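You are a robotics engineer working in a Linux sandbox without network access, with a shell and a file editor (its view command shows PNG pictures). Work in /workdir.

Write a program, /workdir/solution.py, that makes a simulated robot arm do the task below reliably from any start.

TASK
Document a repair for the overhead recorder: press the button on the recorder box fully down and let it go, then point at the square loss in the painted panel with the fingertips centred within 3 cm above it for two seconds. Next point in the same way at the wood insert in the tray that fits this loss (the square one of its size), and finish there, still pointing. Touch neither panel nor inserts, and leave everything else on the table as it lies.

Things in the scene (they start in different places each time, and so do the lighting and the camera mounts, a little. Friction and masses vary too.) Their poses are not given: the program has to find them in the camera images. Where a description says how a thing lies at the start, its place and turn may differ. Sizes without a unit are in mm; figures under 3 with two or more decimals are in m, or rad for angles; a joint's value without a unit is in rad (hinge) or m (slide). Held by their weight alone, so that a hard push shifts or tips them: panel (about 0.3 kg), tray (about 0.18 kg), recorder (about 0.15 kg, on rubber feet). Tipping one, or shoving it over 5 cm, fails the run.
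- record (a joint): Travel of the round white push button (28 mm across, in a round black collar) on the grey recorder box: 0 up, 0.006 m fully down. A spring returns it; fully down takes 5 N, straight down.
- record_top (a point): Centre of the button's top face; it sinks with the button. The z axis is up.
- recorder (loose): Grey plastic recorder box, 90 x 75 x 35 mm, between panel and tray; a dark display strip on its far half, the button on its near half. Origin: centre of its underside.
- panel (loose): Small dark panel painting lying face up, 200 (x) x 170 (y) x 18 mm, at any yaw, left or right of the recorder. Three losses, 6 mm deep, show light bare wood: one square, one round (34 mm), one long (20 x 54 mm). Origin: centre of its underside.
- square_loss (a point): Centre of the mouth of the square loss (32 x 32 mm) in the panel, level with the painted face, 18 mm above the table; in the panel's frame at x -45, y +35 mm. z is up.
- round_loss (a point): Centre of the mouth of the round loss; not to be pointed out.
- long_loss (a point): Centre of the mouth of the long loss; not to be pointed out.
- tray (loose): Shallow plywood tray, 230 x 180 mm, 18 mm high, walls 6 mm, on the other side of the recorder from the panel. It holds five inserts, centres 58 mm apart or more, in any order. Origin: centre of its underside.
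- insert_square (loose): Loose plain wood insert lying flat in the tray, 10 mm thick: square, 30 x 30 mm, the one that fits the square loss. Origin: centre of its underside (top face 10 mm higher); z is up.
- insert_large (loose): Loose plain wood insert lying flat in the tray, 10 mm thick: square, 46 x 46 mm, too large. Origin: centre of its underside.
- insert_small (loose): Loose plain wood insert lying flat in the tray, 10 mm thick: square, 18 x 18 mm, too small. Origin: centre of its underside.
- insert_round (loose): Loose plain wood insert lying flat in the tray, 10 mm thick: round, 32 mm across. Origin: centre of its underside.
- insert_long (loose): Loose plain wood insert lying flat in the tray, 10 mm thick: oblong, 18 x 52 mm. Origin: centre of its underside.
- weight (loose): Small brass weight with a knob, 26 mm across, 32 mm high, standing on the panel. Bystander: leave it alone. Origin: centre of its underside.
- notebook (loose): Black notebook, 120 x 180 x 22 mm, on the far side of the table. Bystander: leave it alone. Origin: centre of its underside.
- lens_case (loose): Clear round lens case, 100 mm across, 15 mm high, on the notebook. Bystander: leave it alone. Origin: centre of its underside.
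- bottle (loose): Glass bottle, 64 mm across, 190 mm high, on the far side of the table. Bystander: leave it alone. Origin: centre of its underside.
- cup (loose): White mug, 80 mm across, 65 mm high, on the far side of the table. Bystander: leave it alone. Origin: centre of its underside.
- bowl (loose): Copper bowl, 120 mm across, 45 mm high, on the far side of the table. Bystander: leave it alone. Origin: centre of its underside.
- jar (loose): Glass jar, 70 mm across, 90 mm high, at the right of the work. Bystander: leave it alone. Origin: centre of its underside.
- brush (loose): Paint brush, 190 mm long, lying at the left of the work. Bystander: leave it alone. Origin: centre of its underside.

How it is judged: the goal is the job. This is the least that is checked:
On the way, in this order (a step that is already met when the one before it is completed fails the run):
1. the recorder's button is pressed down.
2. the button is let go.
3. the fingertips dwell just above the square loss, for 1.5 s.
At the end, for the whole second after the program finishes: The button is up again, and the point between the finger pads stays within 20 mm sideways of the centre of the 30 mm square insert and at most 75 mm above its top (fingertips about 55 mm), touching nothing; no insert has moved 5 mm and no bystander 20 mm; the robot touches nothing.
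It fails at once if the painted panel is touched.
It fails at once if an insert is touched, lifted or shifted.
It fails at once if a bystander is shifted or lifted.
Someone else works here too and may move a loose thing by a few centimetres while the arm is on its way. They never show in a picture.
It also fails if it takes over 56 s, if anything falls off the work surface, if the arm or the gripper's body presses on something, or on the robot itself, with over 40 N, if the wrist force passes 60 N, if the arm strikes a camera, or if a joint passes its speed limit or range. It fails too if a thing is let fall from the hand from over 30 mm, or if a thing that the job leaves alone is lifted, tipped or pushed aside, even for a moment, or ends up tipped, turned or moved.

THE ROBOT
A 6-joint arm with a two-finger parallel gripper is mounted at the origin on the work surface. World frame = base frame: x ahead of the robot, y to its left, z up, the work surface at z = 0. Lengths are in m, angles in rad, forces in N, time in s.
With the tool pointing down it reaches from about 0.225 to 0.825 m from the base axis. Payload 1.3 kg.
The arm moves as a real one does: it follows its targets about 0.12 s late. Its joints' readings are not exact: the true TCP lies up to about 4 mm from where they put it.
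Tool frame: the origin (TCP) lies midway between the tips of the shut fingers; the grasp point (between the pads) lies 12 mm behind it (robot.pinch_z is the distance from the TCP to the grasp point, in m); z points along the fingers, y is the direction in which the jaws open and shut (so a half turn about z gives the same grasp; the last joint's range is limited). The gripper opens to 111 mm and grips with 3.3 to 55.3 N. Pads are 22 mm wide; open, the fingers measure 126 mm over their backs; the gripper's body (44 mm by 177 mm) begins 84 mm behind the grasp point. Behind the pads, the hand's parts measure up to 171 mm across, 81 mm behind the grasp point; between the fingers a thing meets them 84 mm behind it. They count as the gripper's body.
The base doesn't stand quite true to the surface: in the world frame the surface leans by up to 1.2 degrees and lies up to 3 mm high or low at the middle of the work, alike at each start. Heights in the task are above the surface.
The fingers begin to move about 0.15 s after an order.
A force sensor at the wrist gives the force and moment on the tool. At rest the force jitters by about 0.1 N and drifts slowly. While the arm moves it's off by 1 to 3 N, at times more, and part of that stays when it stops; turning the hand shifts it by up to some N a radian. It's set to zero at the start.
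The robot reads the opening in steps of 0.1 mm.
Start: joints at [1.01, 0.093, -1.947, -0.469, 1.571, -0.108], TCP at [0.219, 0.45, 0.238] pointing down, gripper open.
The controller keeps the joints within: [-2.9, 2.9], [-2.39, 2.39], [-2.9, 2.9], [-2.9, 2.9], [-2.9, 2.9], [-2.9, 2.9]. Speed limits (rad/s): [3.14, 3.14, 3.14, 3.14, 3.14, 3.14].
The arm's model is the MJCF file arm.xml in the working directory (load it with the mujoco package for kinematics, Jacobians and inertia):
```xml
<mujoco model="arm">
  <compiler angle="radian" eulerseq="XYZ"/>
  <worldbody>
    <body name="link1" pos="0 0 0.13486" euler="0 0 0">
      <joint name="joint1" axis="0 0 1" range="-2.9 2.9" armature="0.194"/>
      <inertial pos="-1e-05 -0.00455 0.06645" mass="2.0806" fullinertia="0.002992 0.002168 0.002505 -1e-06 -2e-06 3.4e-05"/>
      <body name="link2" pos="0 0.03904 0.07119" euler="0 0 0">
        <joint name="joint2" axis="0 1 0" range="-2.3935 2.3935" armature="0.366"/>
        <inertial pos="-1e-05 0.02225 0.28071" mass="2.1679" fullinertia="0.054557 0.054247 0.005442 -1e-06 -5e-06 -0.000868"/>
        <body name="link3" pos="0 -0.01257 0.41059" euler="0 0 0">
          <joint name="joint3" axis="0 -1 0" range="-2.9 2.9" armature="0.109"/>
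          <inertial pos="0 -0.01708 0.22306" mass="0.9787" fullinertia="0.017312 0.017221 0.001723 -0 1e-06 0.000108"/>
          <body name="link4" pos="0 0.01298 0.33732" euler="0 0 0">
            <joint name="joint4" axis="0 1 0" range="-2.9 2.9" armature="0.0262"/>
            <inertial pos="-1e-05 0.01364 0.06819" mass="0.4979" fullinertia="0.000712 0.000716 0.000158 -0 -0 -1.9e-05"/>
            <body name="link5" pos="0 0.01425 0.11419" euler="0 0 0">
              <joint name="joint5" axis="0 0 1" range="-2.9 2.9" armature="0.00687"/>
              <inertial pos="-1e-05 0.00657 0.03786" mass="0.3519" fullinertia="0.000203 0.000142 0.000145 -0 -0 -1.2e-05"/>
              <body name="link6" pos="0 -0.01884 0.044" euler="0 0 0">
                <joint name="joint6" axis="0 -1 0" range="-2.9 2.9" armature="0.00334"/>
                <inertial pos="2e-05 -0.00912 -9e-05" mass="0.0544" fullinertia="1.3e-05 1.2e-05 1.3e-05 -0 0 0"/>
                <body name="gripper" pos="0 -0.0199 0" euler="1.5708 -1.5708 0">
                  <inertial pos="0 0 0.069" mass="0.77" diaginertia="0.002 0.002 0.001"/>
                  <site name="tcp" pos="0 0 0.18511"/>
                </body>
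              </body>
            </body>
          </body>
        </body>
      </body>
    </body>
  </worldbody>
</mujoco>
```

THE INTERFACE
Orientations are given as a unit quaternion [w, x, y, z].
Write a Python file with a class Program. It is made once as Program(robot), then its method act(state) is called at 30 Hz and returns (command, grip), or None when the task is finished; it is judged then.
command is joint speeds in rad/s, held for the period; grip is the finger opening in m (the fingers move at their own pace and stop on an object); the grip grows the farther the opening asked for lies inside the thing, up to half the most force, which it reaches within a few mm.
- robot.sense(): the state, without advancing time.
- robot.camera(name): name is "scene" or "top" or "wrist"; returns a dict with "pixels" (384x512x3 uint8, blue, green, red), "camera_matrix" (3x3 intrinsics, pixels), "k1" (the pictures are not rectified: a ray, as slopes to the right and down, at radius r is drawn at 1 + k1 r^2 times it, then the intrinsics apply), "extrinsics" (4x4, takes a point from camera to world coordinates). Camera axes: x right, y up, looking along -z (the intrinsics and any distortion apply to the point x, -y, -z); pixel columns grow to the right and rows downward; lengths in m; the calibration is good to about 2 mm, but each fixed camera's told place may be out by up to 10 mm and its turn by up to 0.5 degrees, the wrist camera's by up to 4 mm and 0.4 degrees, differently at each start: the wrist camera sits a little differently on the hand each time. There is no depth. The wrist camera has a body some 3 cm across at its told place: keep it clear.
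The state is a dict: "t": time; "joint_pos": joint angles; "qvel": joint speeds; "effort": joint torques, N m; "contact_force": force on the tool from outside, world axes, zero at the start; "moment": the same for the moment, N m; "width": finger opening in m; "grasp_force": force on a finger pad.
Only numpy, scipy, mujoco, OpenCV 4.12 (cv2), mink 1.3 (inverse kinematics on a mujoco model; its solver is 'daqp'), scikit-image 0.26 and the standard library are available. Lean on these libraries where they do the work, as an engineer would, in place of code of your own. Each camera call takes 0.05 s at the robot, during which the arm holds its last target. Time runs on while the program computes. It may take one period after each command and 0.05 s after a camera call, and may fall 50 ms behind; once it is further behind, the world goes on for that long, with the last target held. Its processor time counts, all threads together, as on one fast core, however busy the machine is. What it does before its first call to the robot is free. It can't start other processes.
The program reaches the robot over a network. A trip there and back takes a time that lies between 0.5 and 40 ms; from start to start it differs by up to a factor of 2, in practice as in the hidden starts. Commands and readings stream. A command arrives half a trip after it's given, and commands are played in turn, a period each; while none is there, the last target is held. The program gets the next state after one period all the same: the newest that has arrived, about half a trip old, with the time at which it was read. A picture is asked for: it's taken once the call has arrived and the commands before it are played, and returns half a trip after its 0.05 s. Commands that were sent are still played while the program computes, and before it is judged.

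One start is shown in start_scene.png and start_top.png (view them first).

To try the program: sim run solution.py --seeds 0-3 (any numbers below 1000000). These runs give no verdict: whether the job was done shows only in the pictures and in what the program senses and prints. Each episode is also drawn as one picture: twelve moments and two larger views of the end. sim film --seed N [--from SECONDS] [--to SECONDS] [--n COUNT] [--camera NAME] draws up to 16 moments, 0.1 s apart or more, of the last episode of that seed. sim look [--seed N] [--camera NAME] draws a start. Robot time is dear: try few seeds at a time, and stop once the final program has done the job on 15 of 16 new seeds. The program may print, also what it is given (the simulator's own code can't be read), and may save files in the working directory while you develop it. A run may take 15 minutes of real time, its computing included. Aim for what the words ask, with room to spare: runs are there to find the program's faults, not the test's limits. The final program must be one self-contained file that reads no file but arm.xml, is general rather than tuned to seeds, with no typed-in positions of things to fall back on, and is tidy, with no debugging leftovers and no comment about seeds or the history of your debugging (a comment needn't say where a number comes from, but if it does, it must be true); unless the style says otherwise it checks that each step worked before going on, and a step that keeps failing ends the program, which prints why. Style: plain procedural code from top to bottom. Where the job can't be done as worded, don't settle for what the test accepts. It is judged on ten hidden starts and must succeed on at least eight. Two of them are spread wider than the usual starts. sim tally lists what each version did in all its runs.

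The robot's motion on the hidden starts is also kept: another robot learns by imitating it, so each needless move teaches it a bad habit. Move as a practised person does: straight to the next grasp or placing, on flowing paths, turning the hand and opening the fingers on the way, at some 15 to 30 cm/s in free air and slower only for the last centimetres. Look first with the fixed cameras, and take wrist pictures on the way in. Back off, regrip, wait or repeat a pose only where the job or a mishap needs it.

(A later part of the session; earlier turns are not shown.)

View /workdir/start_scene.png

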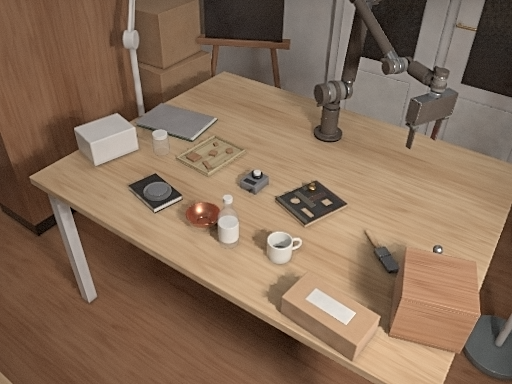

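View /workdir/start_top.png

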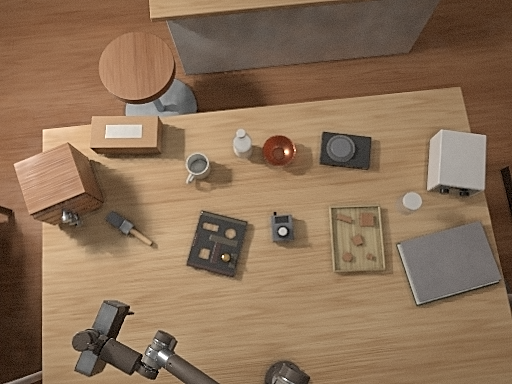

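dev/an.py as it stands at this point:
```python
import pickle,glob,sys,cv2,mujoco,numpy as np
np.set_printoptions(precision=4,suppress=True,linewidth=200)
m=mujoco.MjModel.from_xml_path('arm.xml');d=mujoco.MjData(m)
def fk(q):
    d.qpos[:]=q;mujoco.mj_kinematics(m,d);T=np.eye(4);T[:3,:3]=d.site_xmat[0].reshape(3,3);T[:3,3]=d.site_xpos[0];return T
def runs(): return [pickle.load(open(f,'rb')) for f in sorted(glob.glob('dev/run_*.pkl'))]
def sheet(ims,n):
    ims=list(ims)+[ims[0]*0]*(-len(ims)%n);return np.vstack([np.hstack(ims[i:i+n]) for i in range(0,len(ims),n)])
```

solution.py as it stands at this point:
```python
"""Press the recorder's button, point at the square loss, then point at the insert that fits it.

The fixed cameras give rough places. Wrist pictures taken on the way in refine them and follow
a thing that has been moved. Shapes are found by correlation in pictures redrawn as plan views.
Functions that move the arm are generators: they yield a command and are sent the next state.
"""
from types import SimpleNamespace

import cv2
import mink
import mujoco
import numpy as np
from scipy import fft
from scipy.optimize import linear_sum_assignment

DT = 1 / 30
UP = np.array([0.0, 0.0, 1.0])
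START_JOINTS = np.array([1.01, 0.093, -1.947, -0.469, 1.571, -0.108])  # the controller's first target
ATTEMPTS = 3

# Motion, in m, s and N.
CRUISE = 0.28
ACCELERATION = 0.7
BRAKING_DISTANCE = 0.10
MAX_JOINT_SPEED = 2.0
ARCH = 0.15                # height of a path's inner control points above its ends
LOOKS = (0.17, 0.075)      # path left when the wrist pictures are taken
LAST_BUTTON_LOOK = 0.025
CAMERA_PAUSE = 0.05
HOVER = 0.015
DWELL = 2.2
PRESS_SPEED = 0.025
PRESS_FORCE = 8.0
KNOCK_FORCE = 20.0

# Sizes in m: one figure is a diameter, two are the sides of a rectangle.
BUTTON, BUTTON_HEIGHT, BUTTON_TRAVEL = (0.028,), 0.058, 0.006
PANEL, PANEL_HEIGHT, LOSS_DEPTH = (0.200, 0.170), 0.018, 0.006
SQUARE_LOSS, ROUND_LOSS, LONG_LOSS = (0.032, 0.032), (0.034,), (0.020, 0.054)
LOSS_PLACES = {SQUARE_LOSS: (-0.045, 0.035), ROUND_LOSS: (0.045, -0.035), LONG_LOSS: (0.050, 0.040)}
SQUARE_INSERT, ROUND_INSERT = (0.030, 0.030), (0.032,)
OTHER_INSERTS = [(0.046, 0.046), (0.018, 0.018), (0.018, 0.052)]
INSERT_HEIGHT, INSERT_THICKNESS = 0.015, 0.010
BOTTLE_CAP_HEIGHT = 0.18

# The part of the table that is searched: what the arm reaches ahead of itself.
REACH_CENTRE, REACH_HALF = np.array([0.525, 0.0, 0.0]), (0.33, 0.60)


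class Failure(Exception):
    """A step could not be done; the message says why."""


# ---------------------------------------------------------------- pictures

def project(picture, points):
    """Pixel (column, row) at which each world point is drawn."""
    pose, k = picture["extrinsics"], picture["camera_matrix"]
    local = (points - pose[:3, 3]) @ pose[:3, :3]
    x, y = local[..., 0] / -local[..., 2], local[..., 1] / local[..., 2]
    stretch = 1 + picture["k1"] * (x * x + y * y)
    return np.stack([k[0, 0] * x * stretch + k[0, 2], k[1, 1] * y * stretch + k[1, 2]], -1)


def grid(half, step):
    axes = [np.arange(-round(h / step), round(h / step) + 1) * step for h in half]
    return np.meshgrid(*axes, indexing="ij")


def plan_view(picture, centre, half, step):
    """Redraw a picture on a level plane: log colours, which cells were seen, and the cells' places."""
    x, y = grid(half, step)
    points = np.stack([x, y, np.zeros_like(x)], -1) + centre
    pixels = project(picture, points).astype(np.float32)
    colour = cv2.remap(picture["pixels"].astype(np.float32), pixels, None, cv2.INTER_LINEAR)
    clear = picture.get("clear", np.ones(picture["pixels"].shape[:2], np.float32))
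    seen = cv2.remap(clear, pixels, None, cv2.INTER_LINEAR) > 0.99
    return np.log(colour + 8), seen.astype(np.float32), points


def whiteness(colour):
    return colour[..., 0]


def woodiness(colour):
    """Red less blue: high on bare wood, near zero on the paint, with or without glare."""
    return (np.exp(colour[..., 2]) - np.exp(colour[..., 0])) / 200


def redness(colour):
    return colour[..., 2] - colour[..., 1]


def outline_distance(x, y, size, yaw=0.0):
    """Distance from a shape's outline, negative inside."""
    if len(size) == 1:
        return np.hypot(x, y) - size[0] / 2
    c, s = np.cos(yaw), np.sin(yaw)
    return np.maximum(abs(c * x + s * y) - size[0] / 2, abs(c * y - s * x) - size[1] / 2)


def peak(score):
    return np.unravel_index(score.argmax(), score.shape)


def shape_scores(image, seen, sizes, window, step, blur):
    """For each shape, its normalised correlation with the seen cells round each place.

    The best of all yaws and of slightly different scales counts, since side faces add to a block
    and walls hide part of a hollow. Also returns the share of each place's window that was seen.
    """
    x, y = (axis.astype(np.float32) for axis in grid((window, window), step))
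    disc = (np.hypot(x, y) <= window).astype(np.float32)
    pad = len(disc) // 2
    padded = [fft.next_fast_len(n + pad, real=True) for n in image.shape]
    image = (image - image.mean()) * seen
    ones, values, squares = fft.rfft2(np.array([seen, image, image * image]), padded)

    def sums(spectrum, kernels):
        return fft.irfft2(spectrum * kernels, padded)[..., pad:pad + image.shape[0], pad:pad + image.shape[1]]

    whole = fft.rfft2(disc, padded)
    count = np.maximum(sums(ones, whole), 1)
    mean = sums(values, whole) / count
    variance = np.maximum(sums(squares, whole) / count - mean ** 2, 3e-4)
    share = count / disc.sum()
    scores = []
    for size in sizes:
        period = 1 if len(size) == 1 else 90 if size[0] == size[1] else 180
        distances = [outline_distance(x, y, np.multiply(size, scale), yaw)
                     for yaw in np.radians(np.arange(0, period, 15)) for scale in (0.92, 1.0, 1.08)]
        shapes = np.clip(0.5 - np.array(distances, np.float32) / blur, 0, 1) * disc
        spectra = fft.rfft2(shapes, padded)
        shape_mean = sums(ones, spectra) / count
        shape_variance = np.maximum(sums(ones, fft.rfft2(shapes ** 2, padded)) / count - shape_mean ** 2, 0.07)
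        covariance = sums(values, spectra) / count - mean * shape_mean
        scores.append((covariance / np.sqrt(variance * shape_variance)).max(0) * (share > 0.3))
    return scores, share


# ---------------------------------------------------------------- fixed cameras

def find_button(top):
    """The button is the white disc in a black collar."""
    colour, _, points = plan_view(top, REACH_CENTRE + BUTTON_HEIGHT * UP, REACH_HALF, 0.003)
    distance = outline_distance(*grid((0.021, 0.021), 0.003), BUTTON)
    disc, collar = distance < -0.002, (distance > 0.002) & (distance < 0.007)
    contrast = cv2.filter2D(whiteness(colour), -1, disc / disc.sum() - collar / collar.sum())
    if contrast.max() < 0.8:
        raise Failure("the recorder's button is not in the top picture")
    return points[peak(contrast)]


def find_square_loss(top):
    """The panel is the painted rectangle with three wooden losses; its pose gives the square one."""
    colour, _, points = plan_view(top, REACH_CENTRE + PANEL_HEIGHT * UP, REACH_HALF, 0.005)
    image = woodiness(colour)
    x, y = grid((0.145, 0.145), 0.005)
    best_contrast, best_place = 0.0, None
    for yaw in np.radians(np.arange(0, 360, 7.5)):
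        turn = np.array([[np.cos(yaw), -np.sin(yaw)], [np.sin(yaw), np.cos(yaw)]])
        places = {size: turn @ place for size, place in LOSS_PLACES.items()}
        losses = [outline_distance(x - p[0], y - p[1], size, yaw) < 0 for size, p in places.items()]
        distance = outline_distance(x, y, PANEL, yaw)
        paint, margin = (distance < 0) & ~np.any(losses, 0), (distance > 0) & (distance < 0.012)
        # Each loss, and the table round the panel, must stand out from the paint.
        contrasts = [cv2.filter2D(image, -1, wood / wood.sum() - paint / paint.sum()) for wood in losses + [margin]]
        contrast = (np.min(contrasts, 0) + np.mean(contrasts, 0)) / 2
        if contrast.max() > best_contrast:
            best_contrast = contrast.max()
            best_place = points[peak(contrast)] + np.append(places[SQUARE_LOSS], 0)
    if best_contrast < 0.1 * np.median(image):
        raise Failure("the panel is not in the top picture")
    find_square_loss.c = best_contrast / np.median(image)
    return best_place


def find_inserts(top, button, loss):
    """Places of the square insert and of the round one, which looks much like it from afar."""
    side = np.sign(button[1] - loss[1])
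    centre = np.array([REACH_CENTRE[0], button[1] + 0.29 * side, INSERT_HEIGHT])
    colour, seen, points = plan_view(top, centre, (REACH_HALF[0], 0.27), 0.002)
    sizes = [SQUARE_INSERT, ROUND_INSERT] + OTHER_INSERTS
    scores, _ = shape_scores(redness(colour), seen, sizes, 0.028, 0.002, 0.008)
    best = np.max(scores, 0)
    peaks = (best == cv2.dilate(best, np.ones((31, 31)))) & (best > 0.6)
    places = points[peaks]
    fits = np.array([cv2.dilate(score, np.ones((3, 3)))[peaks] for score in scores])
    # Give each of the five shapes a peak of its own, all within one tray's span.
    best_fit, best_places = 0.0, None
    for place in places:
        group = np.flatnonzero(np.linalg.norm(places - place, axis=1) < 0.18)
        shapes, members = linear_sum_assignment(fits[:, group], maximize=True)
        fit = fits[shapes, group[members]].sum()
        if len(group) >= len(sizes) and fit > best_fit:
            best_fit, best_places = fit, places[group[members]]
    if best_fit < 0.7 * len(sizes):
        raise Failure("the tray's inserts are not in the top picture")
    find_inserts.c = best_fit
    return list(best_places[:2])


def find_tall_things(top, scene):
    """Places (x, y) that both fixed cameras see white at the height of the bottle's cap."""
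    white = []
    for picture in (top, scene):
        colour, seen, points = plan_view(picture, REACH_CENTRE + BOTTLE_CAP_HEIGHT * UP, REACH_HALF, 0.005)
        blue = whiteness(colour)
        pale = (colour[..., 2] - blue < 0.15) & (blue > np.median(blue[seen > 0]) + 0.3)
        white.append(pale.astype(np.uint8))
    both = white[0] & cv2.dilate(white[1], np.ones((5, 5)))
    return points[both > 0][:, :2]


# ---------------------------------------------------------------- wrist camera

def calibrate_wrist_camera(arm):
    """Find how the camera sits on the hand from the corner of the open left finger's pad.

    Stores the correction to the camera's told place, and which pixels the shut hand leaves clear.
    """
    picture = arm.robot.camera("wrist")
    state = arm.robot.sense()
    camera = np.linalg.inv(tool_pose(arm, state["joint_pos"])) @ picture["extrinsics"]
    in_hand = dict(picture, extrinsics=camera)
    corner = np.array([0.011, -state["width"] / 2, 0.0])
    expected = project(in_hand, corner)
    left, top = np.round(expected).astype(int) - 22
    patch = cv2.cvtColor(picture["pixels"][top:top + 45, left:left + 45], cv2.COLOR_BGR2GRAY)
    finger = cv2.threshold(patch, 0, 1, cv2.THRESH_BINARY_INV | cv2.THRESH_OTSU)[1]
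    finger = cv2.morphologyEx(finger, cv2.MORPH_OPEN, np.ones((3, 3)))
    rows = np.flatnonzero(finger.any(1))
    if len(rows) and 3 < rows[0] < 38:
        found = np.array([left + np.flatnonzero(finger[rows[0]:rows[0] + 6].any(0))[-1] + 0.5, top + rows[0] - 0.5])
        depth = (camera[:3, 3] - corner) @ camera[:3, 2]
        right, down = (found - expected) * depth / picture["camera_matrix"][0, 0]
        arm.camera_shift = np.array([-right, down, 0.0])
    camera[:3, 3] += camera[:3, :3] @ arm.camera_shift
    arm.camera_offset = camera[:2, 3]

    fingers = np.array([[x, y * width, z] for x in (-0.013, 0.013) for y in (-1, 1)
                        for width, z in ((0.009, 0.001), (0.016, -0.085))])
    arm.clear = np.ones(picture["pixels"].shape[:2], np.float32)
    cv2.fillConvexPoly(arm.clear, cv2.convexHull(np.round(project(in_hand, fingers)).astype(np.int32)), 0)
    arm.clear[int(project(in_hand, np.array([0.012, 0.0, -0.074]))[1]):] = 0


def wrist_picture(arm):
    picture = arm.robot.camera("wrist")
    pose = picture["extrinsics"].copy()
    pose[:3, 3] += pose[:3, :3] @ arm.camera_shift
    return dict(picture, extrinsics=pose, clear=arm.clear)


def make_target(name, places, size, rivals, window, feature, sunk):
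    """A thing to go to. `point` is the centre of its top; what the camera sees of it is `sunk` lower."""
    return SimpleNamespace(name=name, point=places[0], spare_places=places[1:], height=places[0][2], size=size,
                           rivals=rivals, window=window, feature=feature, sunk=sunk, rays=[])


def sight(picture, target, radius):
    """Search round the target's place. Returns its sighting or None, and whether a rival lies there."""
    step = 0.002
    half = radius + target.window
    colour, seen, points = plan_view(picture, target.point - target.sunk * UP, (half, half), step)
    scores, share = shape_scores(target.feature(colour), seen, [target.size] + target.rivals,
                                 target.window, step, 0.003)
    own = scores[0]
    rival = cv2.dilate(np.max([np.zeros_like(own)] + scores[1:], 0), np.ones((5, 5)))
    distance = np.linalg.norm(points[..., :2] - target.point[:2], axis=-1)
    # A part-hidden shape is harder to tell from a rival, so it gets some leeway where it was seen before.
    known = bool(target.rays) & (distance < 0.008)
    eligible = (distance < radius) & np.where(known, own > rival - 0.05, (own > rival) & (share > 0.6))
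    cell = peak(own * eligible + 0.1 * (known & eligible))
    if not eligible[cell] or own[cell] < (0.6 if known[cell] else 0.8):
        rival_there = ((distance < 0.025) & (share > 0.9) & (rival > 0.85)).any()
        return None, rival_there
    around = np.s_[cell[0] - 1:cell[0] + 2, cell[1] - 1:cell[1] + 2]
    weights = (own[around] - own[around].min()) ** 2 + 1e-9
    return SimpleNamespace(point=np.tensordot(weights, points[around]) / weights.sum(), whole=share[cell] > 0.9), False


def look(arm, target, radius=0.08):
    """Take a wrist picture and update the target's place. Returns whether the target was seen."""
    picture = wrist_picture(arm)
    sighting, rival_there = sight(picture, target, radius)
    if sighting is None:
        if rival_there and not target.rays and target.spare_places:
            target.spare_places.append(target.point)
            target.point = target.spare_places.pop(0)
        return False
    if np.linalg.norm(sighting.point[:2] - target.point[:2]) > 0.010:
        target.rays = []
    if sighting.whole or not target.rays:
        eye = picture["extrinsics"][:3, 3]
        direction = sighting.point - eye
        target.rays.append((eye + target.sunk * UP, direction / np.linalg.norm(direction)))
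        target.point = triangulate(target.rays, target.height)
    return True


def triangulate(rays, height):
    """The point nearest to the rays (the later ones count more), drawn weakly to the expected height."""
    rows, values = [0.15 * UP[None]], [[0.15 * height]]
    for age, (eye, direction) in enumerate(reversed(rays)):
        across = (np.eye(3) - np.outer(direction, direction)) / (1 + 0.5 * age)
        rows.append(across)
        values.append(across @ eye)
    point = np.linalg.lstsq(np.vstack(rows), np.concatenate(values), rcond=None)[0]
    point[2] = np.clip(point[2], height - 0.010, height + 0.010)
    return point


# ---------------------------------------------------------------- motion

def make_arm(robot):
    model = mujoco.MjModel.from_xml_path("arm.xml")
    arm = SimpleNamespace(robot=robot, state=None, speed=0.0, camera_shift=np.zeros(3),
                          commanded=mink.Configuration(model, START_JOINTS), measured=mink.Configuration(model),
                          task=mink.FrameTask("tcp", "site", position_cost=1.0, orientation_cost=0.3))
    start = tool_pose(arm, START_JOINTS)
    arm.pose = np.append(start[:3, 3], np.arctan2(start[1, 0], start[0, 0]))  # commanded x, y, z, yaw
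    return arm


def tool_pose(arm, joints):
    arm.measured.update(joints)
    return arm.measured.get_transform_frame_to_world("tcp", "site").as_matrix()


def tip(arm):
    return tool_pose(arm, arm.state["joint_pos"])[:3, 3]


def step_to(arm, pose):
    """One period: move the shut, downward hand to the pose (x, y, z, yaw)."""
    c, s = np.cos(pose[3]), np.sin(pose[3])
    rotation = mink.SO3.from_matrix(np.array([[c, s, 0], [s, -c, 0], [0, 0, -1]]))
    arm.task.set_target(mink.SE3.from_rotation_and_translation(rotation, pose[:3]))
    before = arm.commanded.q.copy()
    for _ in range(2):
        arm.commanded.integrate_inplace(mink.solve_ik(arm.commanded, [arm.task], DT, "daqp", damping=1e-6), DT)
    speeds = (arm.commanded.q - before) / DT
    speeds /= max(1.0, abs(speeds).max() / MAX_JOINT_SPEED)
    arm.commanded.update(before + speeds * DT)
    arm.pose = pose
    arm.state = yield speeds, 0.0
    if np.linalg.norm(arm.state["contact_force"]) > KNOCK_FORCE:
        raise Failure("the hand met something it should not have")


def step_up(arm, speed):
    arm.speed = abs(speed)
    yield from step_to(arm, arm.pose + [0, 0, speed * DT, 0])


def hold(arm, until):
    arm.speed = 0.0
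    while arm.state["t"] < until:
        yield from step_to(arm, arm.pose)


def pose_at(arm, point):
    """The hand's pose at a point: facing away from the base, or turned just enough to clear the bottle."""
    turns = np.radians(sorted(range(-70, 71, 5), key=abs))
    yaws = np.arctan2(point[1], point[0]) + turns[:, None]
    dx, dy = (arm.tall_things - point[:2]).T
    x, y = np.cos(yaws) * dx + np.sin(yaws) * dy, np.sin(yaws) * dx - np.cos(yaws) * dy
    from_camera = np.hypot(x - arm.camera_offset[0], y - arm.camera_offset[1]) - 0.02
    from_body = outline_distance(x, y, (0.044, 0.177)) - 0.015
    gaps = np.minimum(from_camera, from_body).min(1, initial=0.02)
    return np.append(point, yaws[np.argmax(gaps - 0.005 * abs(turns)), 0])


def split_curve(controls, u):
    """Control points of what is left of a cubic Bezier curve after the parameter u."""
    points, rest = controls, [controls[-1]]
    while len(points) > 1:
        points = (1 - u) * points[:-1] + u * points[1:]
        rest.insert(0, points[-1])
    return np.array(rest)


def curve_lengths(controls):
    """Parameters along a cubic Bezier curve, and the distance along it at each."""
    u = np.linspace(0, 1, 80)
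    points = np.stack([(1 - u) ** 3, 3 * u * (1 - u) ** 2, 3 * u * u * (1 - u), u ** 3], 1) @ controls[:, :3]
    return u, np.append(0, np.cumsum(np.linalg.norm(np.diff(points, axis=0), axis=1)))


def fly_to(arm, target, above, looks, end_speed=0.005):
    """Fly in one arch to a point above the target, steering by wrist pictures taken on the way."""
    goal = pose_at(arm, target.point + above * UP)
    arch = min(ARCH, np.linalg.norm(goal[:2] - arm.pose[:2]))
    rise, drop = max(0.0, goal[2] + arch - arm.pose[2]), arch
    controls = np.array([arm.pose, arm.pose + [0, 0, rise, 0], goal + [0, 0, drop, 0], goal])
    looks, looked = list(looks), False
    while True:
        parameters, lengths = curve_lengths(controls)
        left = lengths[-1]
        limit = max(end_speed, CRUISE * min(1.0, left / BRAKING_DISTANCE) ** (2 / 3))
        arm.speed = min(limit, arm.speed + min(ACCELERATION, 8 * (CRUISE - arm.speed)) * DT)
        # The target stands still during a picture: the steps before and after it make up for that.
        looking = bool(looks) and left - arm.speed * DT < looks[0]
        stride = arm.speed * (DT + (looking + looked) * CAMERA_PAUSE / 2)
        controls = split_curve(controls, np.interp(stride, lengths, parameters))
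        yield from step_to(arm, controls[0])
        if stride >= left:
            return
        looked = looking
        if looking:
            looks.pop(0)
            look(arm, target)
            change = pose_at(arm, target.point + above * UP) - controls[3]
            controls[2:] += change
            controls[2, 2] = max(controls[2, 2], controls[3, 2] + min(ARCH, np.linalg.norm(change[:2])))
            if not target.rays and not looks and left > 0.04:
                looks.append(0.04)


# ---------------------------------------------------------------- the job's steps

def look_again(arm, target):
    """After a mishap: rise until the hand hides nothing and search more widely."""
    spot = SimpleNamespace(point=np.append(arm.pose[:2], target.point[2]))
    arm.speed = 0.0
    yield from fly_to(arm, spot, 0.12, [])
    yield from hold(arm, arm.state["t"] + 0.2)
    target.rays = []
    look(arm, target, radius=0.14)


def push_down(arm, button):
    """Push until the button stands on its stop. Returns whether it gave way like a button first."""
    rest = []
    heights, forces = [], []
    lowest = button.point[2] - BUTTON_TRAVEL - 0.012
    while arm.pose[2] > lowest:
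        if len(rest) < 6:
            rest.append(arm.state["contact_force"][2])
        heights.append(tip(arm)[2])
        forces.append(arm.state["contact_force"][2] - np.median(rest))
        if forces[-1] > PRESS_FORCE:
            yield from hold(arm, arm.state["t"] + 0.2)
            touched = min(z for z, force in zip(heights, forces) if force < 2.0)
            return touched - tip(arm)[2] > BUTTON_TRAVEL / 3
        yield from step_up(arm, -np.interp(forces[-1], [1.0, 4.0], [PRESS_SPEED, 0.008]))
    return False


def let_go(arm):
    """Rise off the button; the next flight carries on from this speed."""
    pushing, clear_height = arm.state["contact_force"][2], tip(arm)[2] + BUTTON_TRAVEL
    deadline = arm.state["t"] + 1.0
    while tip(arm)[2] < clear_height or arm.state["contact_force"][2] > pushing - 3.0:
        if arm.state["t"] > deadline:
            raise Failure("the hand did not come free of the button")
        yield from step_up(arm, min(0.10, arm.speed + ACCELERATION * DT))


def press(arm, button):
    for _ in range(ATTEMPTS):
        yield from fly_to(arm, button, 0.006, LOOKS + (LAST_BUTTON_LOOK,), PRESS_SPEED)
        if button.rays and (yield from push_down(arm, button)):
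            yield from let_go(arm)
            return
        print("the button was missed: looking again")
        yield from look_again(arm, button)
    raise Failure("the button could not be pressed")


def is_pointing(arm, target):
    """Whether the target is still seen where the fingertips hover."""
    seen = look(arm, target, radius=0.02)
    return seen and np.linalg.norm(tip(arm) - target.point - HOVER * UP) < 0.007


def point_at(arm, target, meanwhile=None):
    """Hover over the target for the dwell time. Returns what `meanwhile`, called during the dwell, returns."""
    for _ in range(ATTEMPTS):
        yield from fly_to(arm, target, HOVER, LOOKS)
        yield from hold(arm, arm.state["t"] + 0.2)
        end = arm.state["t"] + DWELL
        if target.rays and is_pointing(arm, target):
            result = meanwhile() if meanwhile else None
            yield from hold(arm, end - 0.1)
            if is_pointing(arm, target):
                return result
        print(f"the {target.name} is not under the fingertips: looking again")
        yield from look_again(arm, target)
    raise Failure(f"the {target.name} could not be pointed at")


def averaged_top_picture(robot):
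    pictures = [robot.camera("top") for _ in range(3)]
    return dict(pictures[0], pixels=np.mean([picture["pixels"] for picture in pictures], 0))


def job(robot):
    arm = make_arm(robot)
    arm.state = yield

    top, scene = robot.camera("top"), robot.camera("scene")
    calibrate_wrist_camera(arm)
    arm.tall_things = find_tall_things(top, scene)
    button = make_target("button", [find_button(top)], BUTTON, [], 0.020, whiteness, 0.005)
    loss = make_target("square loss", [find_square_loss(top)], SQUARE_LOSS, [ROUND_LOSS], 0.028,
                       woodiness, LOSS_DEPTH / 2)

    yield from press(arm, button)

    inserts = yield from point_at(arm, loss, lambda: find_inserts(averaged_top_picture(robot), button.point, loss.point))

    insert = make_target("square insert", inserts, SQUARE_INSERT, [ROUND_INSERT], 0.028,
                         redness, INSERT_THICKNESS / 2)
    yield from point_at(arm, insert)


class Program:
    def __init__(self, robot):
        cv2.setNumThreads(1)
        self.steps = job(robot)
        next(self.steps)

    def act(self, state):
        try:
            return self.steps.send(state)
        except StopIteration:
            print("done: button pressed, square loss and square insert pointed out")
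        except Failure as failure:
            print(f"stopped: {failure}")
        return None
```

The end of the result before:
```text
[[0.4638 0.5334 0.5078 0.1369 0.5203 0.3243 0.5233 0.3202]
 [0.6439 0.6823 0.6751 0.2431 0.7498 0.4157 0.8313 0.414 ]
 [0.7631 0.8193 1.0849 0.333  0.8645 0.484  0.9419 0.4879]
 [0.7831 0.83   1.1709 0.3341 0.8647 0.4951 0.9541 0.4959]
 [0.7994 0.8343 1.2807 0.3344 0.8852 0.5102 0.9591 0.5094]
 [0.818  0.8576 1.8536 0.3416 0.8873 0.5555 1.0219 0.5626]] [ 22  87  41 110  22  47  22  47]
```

```bash
cd /workdir; python - <<'E'
s=open('solution.py').read()
def rep(a,b):
    global s
    assert a in s,a
    s=s.replace(a,b)
rep('''    """The panel is the painted rectangle with three wooden losses; its pose gives the square one."""''','''    """Places of the panel's square loss and of the round one, which looks much like it from afar."""''')
rep("def find_square_loss","def find_losses");rep("[find_square_loss(top)]","find_losses(top)")
rep('''    image = woodiness(colour)
''','''    # Bare wood is high in both cues; brass and white things are so in only one.
    image = sum(np.minimum(cue / np.median(cue), 1) for cue in (woodiness(colour), np.exp(whiteness(colour))))
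''')
rep("best_contrast, best_place = 0.0, None","best_contrast, best_places = 0.0, None")
rep("best_place = points[peak(contrast)] + np.append(places[SQUARE_LOSS], 0)","best_places = [points[peak(contrast)] + np.append(places[size], 0) for size in (SQUARE_LOSS, ROUND_LOSS)]")
rep("0.1 * np.median(image)","0.25");rep("    find_square_loss.c = best_contrast / np.median(image)\n    return best_place\n","    return best_places\n");rep("    find_inserts.c = best_fit\n","")
rep("LOOKS = (0.17, 0.075)      # path left when the wrist pictures are taken\nLAST_BUTTON_LOOK = 0.025\nCAMERA_PAUSE = 0.05\n","LOOKS = (0.16, 0.075, 0.025)  # path left when the wrist pictures are taken\nCATCH_UP = 0.018              # time added to the steps before and after a picture\n")
rep("ARCH = 0.15                #","ARCH = 0.15                   #")
rep("LOOKS + (LAST_BUTTON_LOOK,)","LOOKS");rep("CAMERA_PAUSE / 2","CATCH_UP")
rep("""            if not target.rays and not looks and left > 0.04:
                looks.append(0.04)
""","""            if np.linalg.norm(change[:2]) > 0.04 or not target.rays:
                left = curve_lengths(controls)[1][-1]
                looks = [distance for distance in LOOKS if distance < left - 0.03]
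""")
rep("PRESS_SPEED = 0.025","PRESS_SPEED = 0.02");rep("KNOCK_FORCE = 20.0","KNOCK_FORCE = 25.0")
rep("(0.6 if known[cell] else 0.8)","(0.75 if known[cell] else 0.8)")
rep("own > rival - 0.05, (own > rival) &","own > rival - 0.05, (own > rival - 0.01) &")
open('solution.py','w').write(s)
E
cat > dev/a10.py <<'E'
import sys;sys.path.insert(0,'.')
from an import *
import solution as S,copy,collections
from types import SimpleNamespace as N
cv2.setNumThreads(1)
res=collections.defaultdict(collections.Counter)
for R in runs()[int(sys.argv[1]):]:
    pics=R['pics'];cur=[pics[2][2]]
    arm=S.make_arm(N(camera=lambda n:cur[0],sense=lambda:R['states'][1]));S.calibrate_wrist_camera(arm)
    top=pics[0][2];b=S.find_button(top);l=S.find_losses(top);ins=S.find_inserts([c for n,i,c in pics if n=='top'][-1],b,l[0])
    T=[S.make_target("button",[b],S.BUTTON,[],.02,S.whiteness,.005),S.make_target("loss",l,S.SQUARE_LOSS,[S.ROUND_LOSS],.028,S.woodiness,.003),S.make_target("ins",ins,S.SQUARE_INSERT,[S.ROUND_INSERT],.028,S.redness,.005)]
    W=[c for n,i,c in pics[3:] if n=='wrist'];m=(len(W)-3)//2
    if len(W) not in (11,13): continue
    for tg,cs in zip(T,(W[:3],W[3:3+m],W[3+m:])):
        for c in cs: cur[0]=c;S.look(arm,tg)
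        for k,c in enumerate(cs):
            cur[0]=c;p=S.wrist_picture(arm);dwell=tg.name!='button' and k>=m-2
            for r in (0,.015,.025,.04,.06):
                for a in range(8 if r else 1):
                    t=copy.copy(tg);t.point=tg.point+r*np.array([np.cos(a*.785),np.sin(a*.785),0])
                    s,rv=S.sight(p,t,.02 if dwell else .08)
                    res[tg.name,'dwell' if dwell else k,r]['none' if s is None else 'ok' if np.linalg.norm(s.point[:2]-tg.point[:2])<.007 else 'WRONG']+=1
for k in res: print(k,dict(res[k]))
E
python dev/a10.py 3
```

```text
('button', 0, 0) {'ok': 4}
('button', 0, 0.015) {'ok': 32}
('button', 0, 0.025) {'ok': 32}
('button', 0, 0.04) {'ok': 32}
('button', 0, 0.06) {'ok': 32}
('button', 1, 0) {'ok': 4}
('button', 1, 0.015) {'ok': 32}
('button', 1, 0.025) {'ok': 32}
('button', 1, 0.04) {'ok': 32}
('button', 1, 0.06) {'ok': 32}
('button', 2, 0) {'ok': 4}
('button', 2, 0.015) {'ok': 32}
('button', 2, 0.025) {'ok': 32}
('button', 2, 0.04) {'ok': 32}
('button', 2, 0.06) {'ok': 32}
('loss', 0, 0) {'ok': 4}
('loss', 0, 0.015) {'ok': 32}
('loss', 0, 0.025) {'ok': 32}
('loss', 0, 0.04) {'ok': 32}
('loss', 0, 0.06) {'ok': 32}
('loss', 1, 0) {'ok': 4}
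('loss', 1, 0.015) {'ok': 32}
('loss', 1, 0.025) {'ok': 32}
('loss', 1, 0.04) {'ok': 32}
('loss', 1, 0.06) {'ok': 32}
('loss', 'dwell', 0) {'ok': 8}
('loss', 'dwell', 0.015) {'ok': 64}
('loss', 'dwell', 0.025) {'none': 64}
('loss', 'dwell', 0.04) {'none': 64}
('loss', 'dwell', 0.06) {'none': 64}
('ins', 0, 0) {'ok': 4}
('ins', 0, 0.015) {'ok': 24, 'none': 8}
('ins', 0, 0.025) {'ok': 24, 'none': 8}
('ins', 0, 0.04) {'ok': 24, 'none': 8}
('ins', 0, 0.06) {'ok': 24, 'none': 8}
('ins', 1, 0) {'ok': 4}
('ins', 1, 0.015) {'ok': 32}
('ins', 1, 0.025) {'ok': 32}
('ins', 1, 0.04) {'ok': 32}
('ins', 1, 0.06) {'ok': 32}
('ins', 'dwell', 0) {'ok': 8}
('ins', 'dwell', 0.015) {'ok': 64}
('ins', 'dwell', 0.025) {'none': 64}
('ins', 'dwell', 0.04) {'none': 64}
('ins', 'dwell', 0.06) {'none': 64}
```

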